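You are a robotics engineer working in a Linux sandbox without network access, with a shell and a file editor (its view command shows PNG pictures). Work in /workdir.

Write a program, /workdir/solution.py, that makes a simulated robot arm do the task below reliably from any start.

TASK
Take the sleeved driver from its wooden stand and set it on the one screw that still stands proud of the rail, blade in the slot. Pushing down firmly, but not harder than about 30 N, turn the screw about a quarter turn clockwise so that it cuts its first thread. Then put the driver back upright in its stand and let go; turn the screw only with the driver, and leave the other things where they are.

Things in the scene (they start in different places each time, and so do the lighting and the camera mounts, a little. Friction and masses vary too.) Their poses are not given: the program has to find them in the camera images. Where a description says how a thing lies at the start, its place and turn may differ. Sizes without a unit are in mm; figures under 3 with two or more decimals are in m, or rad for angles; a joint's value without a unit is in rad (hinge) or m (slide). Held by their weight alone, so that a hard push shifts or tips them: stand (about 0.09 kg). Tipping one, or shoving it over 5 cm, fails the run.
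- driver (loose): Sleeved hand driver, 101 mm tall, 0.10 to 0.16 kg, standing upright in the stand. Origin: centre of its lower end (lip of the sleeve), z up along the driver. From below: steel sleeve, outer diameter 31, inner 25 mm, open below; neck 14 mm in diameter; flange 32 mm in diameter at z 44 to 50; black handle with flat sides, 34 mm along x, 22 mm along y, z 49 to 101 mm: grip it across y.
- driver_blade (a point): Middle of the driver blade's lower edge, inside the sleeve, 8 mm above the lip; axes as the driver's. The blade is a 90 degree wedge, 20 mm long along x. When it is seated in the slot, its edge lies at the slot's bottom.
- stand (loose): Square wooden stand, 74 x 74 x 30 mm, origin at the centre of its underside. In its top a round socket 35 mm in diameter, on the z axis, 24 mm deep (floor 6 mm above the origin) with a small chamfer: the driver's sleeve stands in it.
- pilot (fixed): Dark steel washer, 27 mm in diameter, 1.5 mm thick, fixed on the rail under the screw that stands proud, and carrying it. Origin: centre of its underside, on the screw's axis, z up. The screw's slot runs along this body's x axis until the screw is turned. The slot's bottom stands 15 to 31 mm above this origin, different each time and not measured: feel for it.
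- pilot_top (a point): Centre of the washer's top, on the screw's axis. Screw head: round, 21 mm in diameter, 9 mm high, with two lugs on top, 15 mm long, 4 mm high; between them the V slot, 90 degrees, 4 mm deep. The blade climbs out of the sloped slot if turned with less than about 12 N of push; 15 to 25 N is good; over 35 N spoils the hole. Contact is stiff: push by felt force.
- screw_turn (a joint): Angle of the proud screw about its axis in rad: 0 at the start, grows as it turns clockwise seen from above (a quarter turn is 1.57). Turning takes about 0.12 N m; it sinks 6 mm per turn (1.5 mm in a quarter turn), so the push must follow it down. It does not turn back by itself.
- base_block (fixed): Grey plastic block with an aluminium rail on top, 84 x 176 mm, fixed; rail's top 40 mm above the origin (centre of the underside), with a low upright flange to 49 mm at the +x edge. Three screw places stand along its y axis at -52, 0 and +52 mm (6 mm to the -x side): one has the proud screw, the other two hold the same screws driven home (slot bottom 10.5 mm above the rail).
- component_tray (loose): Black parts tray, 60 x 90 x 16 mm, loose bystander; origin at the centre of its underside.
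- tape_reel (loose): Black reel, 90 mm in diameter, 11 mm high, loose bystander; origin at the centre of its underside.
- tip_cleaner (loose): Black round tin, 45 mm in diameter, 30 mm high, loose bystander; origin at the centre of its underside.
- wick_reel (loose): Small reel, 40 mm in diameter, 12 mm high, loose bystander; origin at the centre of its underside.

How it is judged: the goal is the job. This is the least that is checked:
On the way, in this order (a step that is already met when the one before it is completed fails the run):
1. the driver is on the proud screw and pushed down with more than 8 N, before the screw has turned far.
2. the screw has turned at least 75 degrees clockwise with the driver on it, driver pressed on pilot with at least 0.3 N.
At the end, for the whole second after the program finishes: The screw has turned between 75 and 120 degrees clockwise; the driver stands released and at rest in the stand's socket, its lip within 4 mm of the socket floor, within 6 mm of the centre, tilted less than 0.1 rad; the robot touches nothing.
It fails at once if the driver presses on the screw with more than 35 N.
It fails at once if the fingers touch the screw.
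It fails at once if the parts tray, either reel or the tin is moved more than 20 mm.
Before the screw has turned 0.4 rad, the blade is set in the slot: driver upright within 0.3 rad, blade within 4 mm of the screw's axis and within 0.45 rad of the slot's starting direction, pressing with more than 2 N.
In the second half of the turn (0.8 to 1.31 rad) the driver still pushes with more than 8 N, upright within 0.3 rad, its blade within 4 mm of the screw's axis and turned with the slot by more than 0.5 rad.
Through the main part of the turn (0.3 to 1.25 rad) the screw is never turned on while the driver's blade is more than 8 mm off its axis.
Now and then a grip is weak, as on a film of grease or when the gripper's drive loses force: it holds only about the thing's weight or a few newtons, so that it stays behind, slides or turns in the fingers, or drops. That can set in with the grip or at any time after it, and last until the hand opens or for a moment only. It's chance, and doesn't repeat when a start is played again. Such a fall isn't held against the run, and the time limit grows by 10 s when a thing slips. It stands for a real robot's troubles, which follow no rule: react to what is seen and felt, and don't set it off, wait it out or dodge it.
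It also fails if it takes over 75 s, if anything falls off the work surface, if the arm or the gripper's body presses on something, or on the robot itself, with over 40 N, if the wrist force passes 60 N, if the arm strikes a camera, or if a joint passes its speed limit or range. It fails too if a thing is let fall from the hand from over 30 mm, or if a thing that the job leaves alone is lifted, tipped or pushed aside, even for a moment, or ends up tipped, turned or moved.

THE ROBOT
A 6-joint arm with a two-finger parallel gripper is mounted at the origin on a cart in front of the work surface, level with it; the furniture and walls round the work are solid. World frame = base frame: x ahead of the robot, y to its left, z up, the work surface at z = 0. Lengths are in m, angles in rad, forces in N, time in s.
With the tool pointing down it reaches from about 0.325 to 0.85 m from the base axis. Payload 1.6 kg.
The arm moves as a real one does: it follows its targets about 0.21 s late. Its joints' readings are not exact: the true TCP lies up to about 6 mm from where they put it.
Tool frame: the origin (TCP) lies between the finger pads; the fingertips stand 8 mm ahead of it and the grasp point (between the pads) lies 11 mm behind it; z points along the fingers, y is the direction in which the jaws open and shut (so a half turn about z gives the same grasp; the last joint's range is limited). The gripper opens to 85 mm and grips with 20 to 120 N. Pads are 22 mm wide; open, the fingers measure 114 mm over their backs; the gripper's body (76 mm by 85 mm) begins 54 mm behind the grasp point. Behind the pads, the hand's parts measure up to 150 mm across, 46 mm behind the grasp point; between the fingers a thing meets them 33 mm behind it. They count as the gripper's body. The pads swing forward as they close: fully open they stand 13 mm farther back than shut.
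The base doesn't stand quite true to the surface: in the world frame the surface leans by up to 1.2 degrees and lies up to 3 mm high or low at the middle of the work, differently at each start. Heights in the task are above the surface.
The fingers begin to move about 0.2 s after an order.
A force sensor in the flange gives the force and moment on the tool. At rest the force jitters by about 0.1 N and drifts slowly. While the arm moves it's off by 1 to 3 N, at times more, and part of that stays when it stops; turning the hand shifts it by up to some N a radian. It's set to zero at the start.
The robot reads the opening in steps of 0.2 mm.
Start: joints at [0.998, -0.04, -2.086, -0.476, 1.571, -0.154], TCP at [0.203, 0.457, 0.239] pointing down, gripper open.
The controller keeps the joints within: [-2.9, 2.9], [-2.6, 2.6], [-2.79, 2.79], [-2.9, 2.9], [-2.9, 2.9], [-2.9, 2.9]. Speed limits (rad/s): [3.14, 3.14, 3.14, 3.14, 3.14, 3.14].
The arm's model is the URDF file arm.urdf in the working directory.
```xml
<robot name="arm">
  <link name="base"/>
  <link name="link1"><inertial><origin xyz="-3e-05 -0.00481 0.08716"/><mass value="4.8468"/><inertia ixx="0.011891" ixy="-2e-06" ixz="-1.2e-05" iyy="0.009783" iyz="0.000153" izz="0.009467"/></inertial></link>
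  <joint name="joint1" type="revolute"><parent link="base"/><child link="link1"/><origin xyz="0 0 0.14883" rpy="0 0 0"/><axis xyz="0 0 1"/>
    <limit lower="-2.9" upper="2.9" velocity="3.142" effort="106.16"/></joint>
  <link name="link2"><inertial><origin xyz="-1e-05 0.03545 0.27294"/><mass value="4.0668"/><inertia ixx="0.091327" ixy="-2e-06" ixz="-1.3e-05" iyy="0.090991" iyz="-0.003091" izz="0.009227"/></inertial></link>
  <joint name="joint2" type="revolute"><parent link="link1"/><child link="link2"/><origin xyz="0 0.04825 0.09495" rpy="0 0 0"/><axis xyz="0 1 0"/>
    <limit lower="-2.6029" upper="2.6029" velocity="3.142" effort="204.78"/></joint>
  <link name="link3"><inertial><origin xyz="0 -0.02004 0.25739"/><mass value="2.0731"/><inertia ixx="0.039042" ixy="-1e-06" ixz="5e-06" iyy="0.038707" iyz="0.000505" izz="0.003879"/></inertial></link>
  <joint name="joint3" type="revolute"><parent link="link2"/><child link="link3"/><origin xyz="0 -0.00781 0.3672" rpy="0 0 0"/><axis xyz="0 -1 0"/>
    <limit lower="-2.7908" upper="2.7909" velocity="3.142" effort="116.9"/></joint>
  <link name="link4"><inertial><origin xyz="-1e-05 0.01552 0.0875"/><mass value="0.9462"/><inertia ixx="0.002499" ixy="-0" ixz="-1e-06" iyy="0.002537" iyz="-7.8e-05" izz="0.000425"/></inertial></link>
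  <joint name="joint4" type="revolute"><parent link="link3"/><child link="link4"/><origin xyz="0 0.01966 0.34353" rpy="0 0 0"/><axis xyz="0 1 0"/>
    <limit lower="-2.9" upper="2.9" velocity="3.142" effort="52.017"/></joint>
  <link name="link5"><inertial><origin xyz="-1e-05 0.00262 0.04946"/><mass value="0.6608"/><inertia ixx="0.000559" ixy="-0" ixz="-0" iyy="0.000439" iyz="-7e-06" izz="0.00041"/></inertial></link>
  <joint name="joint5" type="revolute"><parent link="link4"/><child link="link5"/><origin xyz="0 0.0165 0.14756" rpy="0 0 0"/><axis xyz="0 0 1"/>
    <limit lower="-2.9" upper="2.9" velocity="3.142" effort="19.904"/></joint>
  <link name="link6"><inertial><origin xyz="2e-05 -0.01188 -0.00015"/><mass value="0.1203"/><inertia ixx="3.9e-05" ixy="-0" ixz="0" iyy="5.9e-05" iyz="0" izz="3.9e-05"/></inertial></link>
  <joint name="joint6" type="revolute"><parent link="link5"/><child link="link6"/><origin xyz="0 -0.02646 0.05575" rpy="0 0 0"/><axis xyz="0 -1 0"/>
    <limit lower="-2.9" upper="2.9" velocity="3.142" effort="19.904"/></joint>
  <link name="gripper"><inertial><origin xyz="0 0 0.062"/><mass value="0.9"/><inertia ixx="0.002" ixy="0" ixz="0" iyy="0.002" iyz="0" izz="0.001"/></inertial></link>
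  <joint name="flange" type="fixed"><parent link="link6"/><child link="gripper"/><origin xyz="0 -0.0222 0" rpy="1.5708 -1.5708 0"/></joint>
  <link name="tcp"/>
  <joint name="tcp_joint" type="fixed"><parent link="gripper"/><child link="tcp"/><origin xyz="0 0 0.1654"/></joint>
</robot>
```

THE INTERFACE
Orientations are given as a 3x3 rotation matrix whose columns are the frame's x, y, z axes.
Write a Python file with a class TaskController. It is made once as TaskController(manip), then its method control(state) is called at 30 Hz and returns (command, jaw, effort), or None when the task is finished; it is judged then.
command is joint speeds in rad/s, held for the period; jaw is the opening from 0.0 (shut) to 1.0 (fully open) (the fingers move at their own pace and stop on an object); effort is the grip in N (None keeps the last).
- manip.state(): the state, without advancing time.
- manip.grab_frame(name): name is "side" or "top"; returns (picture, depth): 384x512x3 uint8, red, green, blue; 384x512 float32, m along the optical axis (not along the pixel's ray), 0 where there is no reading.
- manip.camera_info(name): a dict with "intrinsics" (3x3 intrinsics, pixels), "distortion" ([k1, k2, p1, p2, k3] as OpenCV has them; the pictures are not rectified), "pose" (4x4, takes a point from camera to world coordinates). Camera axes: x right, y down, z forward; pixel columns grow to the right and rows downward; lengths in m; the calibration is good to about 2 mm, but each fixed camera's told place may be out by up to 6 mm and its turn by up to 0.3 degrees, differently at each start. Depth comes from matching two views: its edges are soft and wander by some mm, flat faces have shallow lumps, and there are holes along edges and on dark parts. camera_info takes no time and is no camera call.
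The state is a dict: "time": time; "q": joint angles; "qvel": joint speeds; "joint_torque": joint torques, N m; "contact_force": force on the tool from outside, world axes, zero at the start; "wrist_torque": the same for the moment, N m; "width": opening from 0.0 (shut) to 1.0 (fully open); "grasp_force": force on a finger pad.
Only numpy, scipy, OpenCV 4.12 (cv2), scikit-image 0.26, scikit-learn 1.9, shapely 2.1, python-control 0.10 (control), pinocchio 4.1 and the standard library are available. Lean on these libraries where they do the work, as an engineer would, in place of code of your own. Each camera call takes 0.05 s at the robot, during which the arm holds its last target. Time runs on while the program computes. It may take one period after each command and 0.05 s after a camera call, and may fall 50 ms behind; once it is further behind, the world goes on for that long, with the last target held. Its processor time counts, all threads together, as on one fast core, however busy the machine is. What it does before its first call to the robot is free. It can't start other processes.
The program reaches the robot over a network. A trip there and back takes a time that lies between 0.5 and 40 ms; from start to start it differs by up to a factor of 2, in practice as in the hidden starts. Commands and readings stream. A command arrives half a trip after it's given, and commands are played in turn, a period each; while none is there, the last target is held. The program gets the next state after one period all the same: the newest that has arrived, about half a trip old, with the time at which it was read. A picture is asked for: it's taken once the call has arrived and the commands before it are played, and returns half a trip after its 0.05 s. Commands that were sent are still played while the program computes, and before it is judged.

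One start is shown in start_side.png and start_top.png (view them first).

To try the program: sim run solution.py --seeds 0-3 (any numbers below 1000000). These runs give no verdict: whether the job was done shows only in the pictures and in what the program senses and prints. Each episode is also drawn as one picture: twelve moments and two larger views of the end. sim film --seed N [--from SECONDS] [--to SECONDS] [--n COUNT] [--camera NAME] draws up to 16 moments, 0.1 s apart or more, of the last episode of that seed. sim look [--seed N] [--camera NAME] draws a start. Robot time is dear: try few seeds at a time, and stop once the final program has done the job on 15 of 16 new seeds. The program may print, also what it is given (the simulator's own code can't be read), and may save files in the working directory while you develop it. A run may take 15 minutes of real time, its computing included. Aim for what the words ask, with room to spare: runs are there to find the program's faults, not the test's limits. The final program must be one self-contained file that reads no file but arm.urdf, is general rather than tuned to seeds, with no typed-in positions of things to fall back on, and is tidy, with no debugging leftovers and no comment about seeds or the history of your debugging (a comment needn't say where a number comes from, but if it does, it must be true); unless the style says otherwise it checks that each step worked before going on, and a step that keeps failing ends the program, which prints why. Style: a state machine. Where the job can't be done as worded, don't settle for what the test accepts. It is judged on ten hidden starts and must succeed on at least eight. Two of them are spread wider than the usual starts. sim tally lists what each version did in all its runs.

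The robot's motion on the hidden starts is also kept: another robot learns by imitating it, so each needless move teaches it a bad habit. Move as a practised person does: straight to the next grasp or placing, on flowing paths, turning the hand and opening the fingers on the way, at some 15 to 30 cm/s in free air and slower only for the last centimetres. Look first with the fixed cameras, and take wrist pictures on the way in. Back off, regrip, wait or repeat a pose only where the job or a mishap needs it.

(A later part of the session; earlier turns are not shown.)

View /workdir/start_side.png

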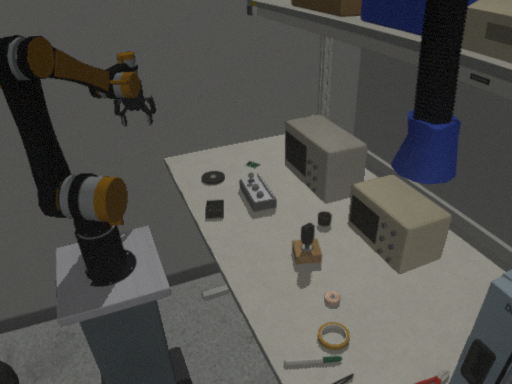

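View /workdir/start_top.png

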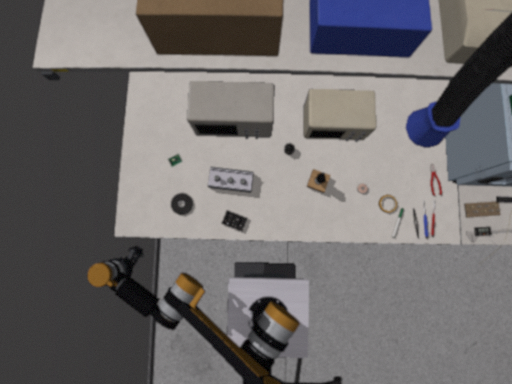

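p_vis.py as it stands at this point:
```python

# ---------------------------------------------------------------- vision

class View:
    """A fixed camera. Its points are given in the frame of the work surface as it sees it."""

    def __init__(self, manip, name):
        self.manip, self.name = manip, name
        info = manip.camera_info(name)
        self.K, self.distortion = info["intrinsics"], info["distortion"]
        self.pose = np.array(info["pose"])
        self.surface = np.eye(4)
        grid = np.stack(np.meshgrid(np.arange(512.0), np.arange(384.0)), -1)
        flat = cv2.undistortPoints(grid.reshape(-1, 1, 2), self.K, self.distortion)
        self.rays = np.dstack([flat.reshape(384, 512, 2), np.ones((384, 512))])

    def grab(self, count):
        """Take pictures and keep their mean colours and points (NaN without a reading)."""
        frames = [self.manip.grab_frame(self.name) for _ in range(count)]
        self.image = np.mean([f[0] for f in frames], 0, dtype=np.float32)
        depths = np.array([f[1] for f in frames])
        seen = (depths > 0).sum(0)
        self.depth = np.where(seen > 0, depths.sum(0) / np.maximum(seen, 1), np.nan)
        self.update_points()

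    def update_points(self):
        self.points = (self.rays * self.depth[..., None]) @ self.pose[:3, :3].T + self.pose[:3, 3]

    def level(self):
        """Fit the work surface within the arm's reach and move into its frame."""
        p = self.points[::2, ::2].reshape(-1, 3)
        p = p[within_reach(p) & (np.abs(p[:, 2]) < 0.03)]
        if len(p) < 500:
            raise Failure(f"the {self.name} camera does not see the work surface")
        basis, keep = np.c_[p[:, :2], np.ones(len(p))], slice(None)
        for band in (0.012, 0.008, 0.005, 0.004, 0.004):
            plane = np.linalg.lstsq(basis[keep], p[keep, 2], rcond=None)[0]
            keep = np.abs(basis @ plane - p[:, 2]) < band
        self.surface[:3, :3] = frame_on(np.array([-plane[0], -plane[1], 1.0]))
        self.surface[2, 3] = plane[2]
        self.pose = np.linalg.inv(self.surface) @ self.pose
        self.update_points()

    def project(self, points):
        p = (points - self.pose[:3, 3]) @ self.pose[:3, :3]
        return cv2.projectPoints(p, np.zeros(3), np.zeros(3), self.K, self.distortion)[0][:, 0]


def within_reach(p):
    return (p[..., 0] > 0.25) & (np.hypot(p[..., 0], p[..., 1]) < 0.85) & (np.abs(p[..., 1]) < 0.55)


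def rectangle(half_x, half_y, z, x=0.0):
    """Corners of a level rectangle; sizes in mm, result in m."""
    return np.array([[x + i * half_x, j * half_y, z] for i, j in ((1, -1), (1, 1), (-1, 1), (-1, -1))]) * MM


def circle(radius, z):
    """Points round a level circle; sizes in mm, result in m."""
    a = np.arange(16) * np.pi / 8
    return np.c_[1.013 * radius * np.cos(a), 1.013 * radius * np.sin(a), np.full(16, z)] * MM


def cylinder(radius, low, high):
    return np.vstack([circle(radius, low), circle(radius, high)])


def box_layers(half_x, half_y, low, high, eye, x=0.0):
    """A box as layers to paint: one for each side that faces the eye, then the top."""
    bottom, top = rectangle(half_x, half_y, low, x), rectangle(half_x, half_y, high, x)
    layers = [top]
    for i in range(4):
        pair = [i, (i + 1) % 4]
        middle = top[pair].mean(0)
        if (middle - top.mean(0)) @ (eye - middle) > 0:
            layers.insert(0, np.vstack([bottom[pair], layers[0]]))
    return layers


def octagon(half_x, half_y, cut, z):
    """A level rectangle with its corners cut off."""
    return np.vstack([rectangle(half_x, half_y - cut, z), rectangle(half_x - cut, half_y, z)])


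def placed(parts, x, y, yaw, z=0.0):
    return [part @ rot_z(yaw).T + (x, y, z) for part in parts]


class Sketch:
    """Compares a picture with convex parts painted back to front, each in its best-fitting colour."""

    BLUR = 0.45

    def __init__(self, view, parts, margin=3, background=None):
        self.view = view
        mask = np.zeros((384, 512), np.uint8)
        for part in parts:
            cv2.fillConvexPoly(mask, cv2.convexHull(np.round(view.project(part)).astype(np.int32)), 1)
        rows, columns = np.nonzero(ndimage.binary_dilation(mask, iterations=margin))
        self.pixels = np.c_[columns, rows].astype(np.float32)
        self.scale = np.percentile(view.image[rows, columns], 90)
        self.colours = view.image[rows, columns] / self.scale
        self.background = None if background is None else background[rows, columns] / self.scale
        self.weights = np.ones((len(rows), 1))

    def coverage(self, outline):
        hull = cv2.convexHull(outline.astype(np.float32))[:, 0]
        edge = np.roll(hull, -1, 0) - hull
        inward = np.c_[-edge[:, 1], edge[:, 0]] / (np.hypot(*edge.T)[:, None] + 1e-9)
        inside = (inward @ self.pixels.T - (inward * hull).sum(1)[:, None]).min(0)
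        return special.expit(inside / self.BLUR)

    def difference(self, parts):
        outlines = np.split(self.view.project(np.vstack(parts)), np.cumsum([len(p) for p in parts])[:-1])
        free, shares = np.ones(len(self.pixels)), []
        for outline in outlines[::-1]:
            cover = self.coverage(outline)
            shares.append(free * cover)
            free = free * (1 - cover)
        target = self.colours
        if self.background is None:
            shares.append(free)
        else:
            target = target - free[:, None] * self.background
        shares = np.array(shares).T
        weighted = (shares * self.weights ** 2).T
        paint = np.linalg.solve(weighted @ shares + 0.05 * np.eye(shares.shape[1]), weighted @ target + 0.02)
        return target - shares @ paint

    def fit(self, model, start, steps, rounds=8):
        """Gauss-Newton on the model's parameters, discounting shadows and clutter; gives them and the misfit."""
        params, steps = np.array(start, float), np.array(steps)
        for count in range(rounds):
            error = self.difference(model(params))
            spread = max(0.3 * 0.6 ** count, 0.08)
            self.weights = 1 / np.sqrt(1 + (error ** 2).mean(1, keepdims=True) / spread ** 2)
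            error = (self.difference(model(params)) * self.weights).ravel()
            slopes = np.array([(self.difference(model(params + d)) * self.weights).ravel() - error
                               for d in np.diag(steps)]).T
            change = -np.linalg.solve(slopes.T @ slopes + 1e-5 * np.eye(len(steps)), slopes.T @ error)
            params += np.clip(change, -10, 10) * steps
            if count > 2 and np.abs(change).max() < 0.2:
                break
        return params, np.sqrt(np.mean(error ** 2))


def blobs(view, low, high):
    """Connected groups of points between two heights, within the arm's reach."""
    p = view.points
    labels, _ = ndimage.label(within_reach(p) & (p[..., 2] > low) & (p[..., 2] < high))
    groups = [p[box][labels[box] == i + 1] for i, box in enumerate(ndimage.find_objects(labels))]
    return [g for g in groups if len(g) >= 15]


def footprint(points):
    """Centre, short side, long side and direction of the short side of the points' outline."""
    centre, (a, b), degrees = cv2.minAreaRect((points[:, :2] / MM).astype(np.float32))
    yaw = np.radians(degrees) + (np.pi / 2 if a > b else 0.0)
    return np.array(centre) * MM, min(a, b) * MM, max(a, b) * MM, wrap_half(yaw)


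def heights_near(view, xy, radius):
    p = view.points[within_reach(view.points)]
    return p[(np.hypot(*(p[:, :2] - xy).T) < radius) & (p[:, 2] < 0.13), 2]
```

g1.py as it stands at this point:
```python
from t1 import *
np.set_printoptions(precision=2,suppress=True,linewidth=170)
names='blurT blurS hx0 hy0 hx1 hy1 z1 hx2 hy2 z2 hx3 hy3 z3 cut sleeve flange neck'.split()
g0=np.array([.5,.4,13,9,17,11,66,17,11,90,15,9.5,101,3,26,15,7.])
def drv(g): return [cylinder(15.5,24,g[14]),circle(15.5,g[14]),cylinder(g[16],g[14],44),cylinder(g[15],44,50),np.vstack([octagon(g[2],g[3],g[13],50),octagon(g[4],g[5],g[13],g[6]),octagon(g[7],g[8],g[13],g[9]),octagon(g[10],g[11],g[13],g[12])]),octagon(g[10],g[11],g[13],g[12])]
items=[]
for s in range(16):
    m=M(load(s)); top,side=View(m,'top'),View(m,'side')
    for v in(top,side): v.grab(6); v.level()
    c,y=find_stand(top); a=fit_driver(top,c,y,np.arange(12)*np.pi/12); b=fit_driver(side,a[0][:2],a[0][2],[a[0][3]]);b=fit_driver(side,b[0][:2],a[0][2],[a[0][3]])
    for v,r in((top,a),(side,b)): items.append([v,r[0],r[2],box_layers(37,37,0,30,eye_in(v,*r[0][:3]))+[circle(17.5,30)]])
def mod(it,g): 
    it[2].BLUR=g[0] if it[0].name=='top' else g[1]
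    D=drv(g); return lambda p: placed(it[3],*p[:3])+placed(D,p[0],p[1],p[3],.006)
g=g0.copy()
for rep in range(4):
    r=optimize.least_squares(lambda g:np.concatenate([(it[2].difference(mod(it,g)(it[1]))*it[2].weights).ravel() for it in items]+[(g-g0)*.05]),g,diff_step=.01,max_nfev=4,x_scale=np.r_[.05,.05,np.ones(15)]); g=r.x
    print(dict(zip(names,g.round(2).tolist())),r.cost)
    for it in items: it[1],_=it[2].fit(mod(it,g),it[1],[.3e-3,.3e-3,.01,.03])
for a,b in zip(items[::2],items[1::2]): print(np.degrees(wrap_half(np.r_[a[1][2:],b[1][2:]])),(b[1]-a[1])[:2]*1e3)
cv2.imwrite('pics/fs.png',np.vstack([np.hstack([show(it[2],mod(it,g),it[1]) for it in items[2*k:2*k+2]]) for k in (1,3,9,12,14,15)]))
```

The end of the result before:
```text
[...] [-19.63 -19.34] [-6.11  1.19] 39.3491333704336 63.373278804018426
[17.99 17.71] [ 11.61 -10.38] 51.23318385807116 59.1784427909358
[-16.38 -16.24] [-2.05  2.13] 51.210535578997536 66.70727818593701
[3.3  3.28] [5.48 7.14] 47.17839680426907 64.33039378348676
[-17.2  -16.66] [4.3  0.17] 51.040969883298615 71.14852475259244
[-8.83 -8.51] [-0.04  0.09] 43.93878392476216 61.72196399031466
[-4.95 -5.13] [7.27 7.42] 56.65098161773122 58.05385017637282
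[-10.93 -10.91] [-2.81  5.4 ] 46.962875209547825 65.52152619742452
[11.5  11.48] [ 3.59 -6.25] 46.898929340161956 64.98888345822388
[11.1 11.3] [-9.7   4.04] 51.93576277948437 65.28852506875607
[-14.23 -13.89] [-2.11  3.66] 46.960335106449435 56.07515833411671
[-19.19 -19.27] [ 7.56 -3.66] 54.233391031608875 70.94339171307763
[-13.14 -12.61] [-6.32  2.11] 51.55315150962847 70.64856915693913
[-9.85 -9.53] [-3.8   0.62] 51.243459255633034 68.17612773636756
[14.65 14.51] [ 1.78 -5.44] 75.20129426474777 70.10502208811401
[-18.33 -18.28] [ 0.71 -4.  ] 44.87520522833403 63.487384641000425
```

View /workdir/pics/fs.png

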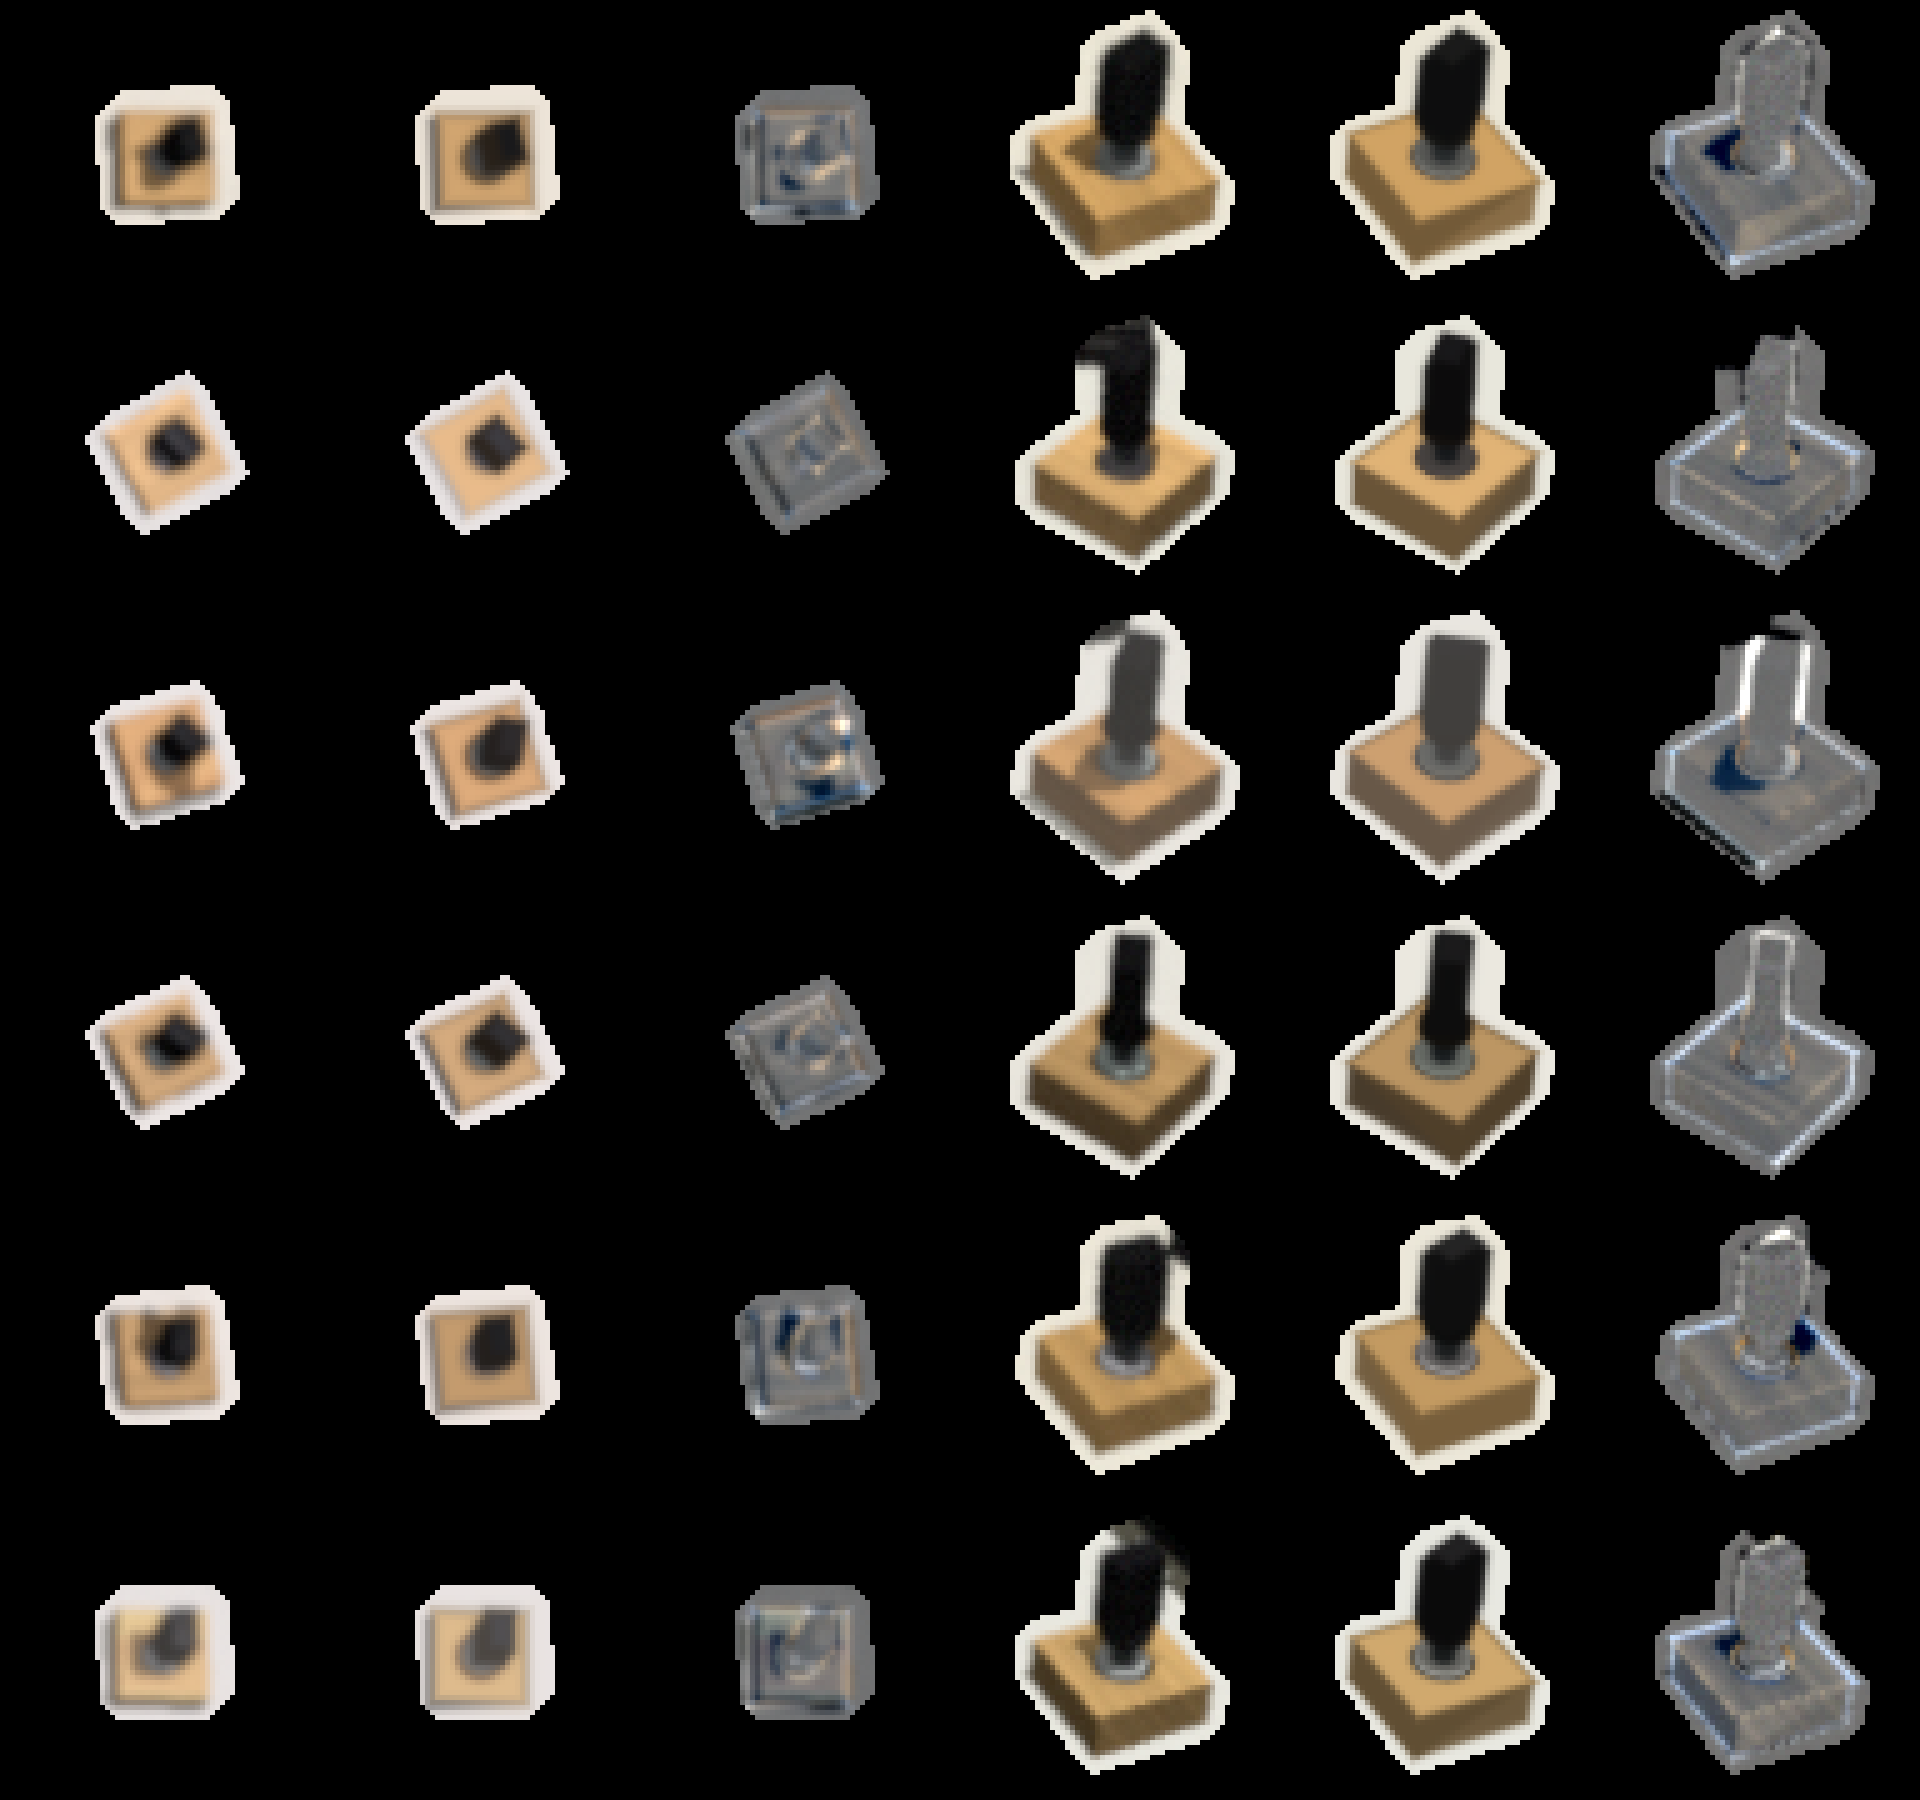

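```bash
cd /workdir; python3 - <<'E'
s=open('p_vis.py').read()
s=s.replace("""            cover = self.coverage(outline)
            shares.append(free * cover)
            free = free * (1 - cover)
""","""            left = np.minimum(free, 1 - self.coverage(outline))
            shares.append(free - left)
            free = left
""")
open('p_vis.py','w').write(s)
s=open('g1.py').read()
s=s.replace("b=fit_driver(side,b[0][:2],a[0][2],[a[0][3]])\n","""b=fit_driver(side,b[0][:2],a[0][2],[a[0][3]])
    Y=np.arange(24)*np.pi/24; C=0
    for r in(a,b):
        r[2].weights[:]=1
        C=C+np.array([np.log1p((r[2].difference(r[3]([*r[0][:3],y]))**2).mean(1)/.15**2).sum() for y in Y])
    a[0][3]=b[0][3]=Y[C.argmin()]; print(s,np.degrees(wrap_half(a[0][3])),(C-C.min()).round().astype(int))
""")
open('g1.py','w').write(s)
E
export OMP_NUM_THREADS=1; python3 g1.py > g1.log & python3 g2.py > g2.log; wait; cat g1.log g2.log
```

View /workdir/pics/fb.png

```text
0 -22.500000000000025 [125 153 157 140 114 114 189 308 441 448 337 230 149 141 172 194 197 179 141  84  32   0  21  76]
1 22.5 [114  84  41   0  19 117 237 358 332 243 173 146 174 211 236 238 210 159  93  65  69  95 120 127]
2 37.50000000000001 [336 305 250 171  79   0  20 148 167 108 132 209 286 352 403 428 426 392 329 249 241 288 325 342]
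3 52.49999999999999 [187 198 191 167 123  65  12   0 102 107  19   6  40  93 142 180 205 211 196 162 114  96 129 162]
4 45.0 [203 198 176 134  78  18   0  70 158 154 105 103 145 194 234 255 260 248 216 166 112 125 161 189]
5 29.999999999999993 [163 128  77  12   0  97 217 351 317 219 146 137 180 228 264 267 240 187 114  64  90 135 164 176]
6 -22.500000000000025 [ 65  77  76  66  66 107 189 296 412 357 261 174 107  92 113 126 121 100  68  41  38   0   5  39]
7 22.5 [ 98  72  36   0  10  83 176 274 249 180 127 109 130 158 178 185 167 129  81  61  67  83 100 106]
8 -29.999999999999964 [102 110 102  86  92 148 238 342 372 291 207 133  99 106 117 119 105  79  42  14   0   1  36  75]
9 52.49999999999999 [346 342 315 266 195 108  25   0  49  38  99 175 242 295 333 355 359 347 314 262 223 261 304 332]
10 -22.500000000000025 [ 37  40  36  37  66 128 208 299 329 254 177 110  67  62  70  72  61  41  22  22  23   0   6  23]
11 -7.500000000000043 [  2   4   3   1   9  44 100 163 224 203 158 118  91  88  99 105  98  77  51  30  33  12   1   0]
12 59.999999999999986 [436 425 400 364 308 233 137  31   0 107 210 294 356 401 432 450 452 442 416 376 361 395 423 436]
13 29.999999999999993 [169 145 102  45   0  49 152 267 279 193 128 117 164 215 248 260 245 202 135  73  79 124 158 174]
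14 22.5 [ 33  23   8   0  41 137 257 381 475 383 276 181 117 103 111 113  95  62  30  30  66  39  27  32]
15 22.5 [ 46  25   3   0  64 178 294 391 332 248 174 146 153 160 156 142 119  91  73  90  91  87  78  64]
{'blurT': 0.63, 'blurS': 0.51, 'hx0': 14.72, 'hy0': 11.12, 'hx1': 17.44, 'hy1': 11.17, 'z1': 63.65, 'hx2': 17.01, 'hy2': 11.02, 'z2': 93.89, 'hx3': 15.32, 'hy3': 9.99, 'z3': 100.31, 'cut': 1.73, 'sleeve': 27.15, 'flange': 14.76, 'neck': 7.85} 329.8444855692102
{'blurT': 0.6, 'blurS': 0.46, 'hx0': 14.6, 'hy0': 11.09, 'hx1': 17.27, 'hy1': 11.09, 'z1': 62.36, 'hx2': 16.91, 'hy2': 10.88, 'z2': 93.66, 'hx3': 15.24, 'hy3': 9.91, 'z3': 100.01, 'cut': 1.75, 'sleeve': 27.55, 'flange': 14.78, 'neck': 7.64} 46.427538005512666
{'blurT': 0.59, 'blurS': 0.45, 'hx0': 14.74, 'hy0': 10.88, 'hx1': 17.17, 'hy1': 10.96, 'z1': 62.0, 'hx2': 16.79, 'hy2': 10.79, 'z2': 93.71, 'hx3': 15.25, 'hy3': 9.85, 'z3': 99.78, 'cut': 1.72, 'sleeve': 27.7, 'flange': 14.78, 'neck': 7.54} 45.63040637833868
{'blurT': 0.59, 'blurS': 0.45, 'hx0': 14.81, 'hy0': 10.77, 'hx1': 17.1, 'hy1': 10.87, 'z1': 61.54, 'hx2': 16.71, 'hy2': 10.72, 'z2': 93.88, 'hx3': 15.28, 'hy3': 9.79, 'z3': 99.65, 'cut': 1.77, 'sleeve': 27.78, 'flange': 14.78, 'neck': 7.5} 45.11015516144009
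[-22.3  -15.82 -21.36 -19.42] [-4.82  0.3 ]
[-1.03 12.21 -0.41 17.31] [  8.23 -13.08]
[ 0.93 42.96  0.82 38.  ] [-1.97  3.48]
[27.42 41.52 27.19 47.53] [3.12 5.83]
[25.45 41.17 25.67 39.29] [ 5.11 -3.22]
[76.46 20.87 76.88 20.91] [-0.07 -2.82]
[ 68.4  -11.37  68.43 -14.55] [4.25 6.47]
[ 6.91 21.09  6.21 18.42] [-3.22  2.19]
[ 69.45 -27.4   69.76 -24.27] [ 2.18 -6.77]
[15.99 41.89 16.9  48.57] [-9.53  4.51]
[-10.54 -10.29 -11.13 -13.  ] [-1.84  1.91]
[-86.28   8.61 -88.39   9.26] [ 6.48 -3.06]
[-64.43  52.53 -64.07  56.92] [-4.17  1.4 ]
[-62.45  19.08 -62.31  25.35] [-5.63 -1.76]
[-86.78   4.21 -87.17   9.63] [-0.95 -7.84]
[-1.72  0.79 -2.36 12.06] [-1.76 -5.17]
{'blurT': 0.55, 'blurS': 0.42, 'bx': 41.73, 'by': 87.75, 'bz': 35.27, 'rx': 36.98, 'ry': 85.6, 'rc': 0.87, 'fx': 33.37, 'ft': 3.13, 'shank': 4.99, 'lugr': 8.42, 'lugh': 1.85, 'wash': 12.87} 55.97609687904985
{'blurT': 0.56, 'blurS': 0.41, 'bx': 41.55, 'by': 87.63, 'bz': 34.53, 'rx': 36.47, 'ry': 85.4, 'rc': 0.46, 'fx': 31.9, 'ft': 3.66, 'shank': 5.04, 'lugr': 8.22, 'lugh': 1.97, 'wash': 12.77} 49.93162996570276
{'blurT': 0.57, 'blurS': 0.39, 'bx': 41.46, 'by': 87.57, 'bz': 34.18, 'rx': 35.95, 'ry': 85.26, 'rc': -0.02, 'fx': 31.06, 'ft': 3.4, 'shank': 5.02, 'lugr': 8.39, 'lugh': 1.84, 'wash': 12.74} 48.3996123156091
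{'blurT': 0.57, 'blurS': 0.39, 'bx': 41.42, 'by': 87.55, 'bz': 34.02, 'rx': 35.55, 'ry': 85.17, 'rc': -0.4, 'fx': 30.48, 'ft': 3.0, 'shank': 5.0, 'lugr': 8.45, 'lugh': 1.77, 'wash': 12.72} 47.58693294181656
[-19.61 -19.24] [-5.9   1.28] 54.28739898483738 64.78326025621189
[17.95 17.7 ] [ 8.84 -9.45] 55.1717492996555 57.803870530743936
[-16.36 -16.21] [-3.37  2.03] 53.541930372306254 66.57791072465399
[3.26 3.1 ] [5.22 7.56] 67.48305142795255 63.71879630654117
[-17.19 -16.57] [ 2.55 -0.49] 60.51972513730251 70.48554303995023
[-8.84 -8.67] [-1.14  0.98] 56.63196709293681 61.40553532181839
[-4.95 -5.24] [6.02 7.57] 50.59157015305735 56.36740943030927
[-10.9  -10.94] [-4.    5.67] 55.30092226491252 64.81523368327801
[11.5  11.35] [ 2.26 -5.92] 56.8102460950612 64.66090751978066
[11.08 11.26] [-11.55   4.37] 64.60125038619721 66.85446383416411
[-14.21 -13.89] [-2.27  4.36] 51.46991331194016 56.26080485359051
[-19.04 -18.75] [ 4.58 -5.  ] 55.90545187627667 70.33008251962649
[-13.12 -12.62] [-7.79  1.73] 65.15759619934954 70.54469103649411
[-9.78 -9.66] [-5.08  1.  ] 62.71438243520977 67.78165706267546
[14.66 14.36] [-0.48 -5.26] 70.41647687062259 69.8616356201328
[-18.3  -18.26] [-1.09 -3.91] 57.63074260320524 63.159477598735776
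```

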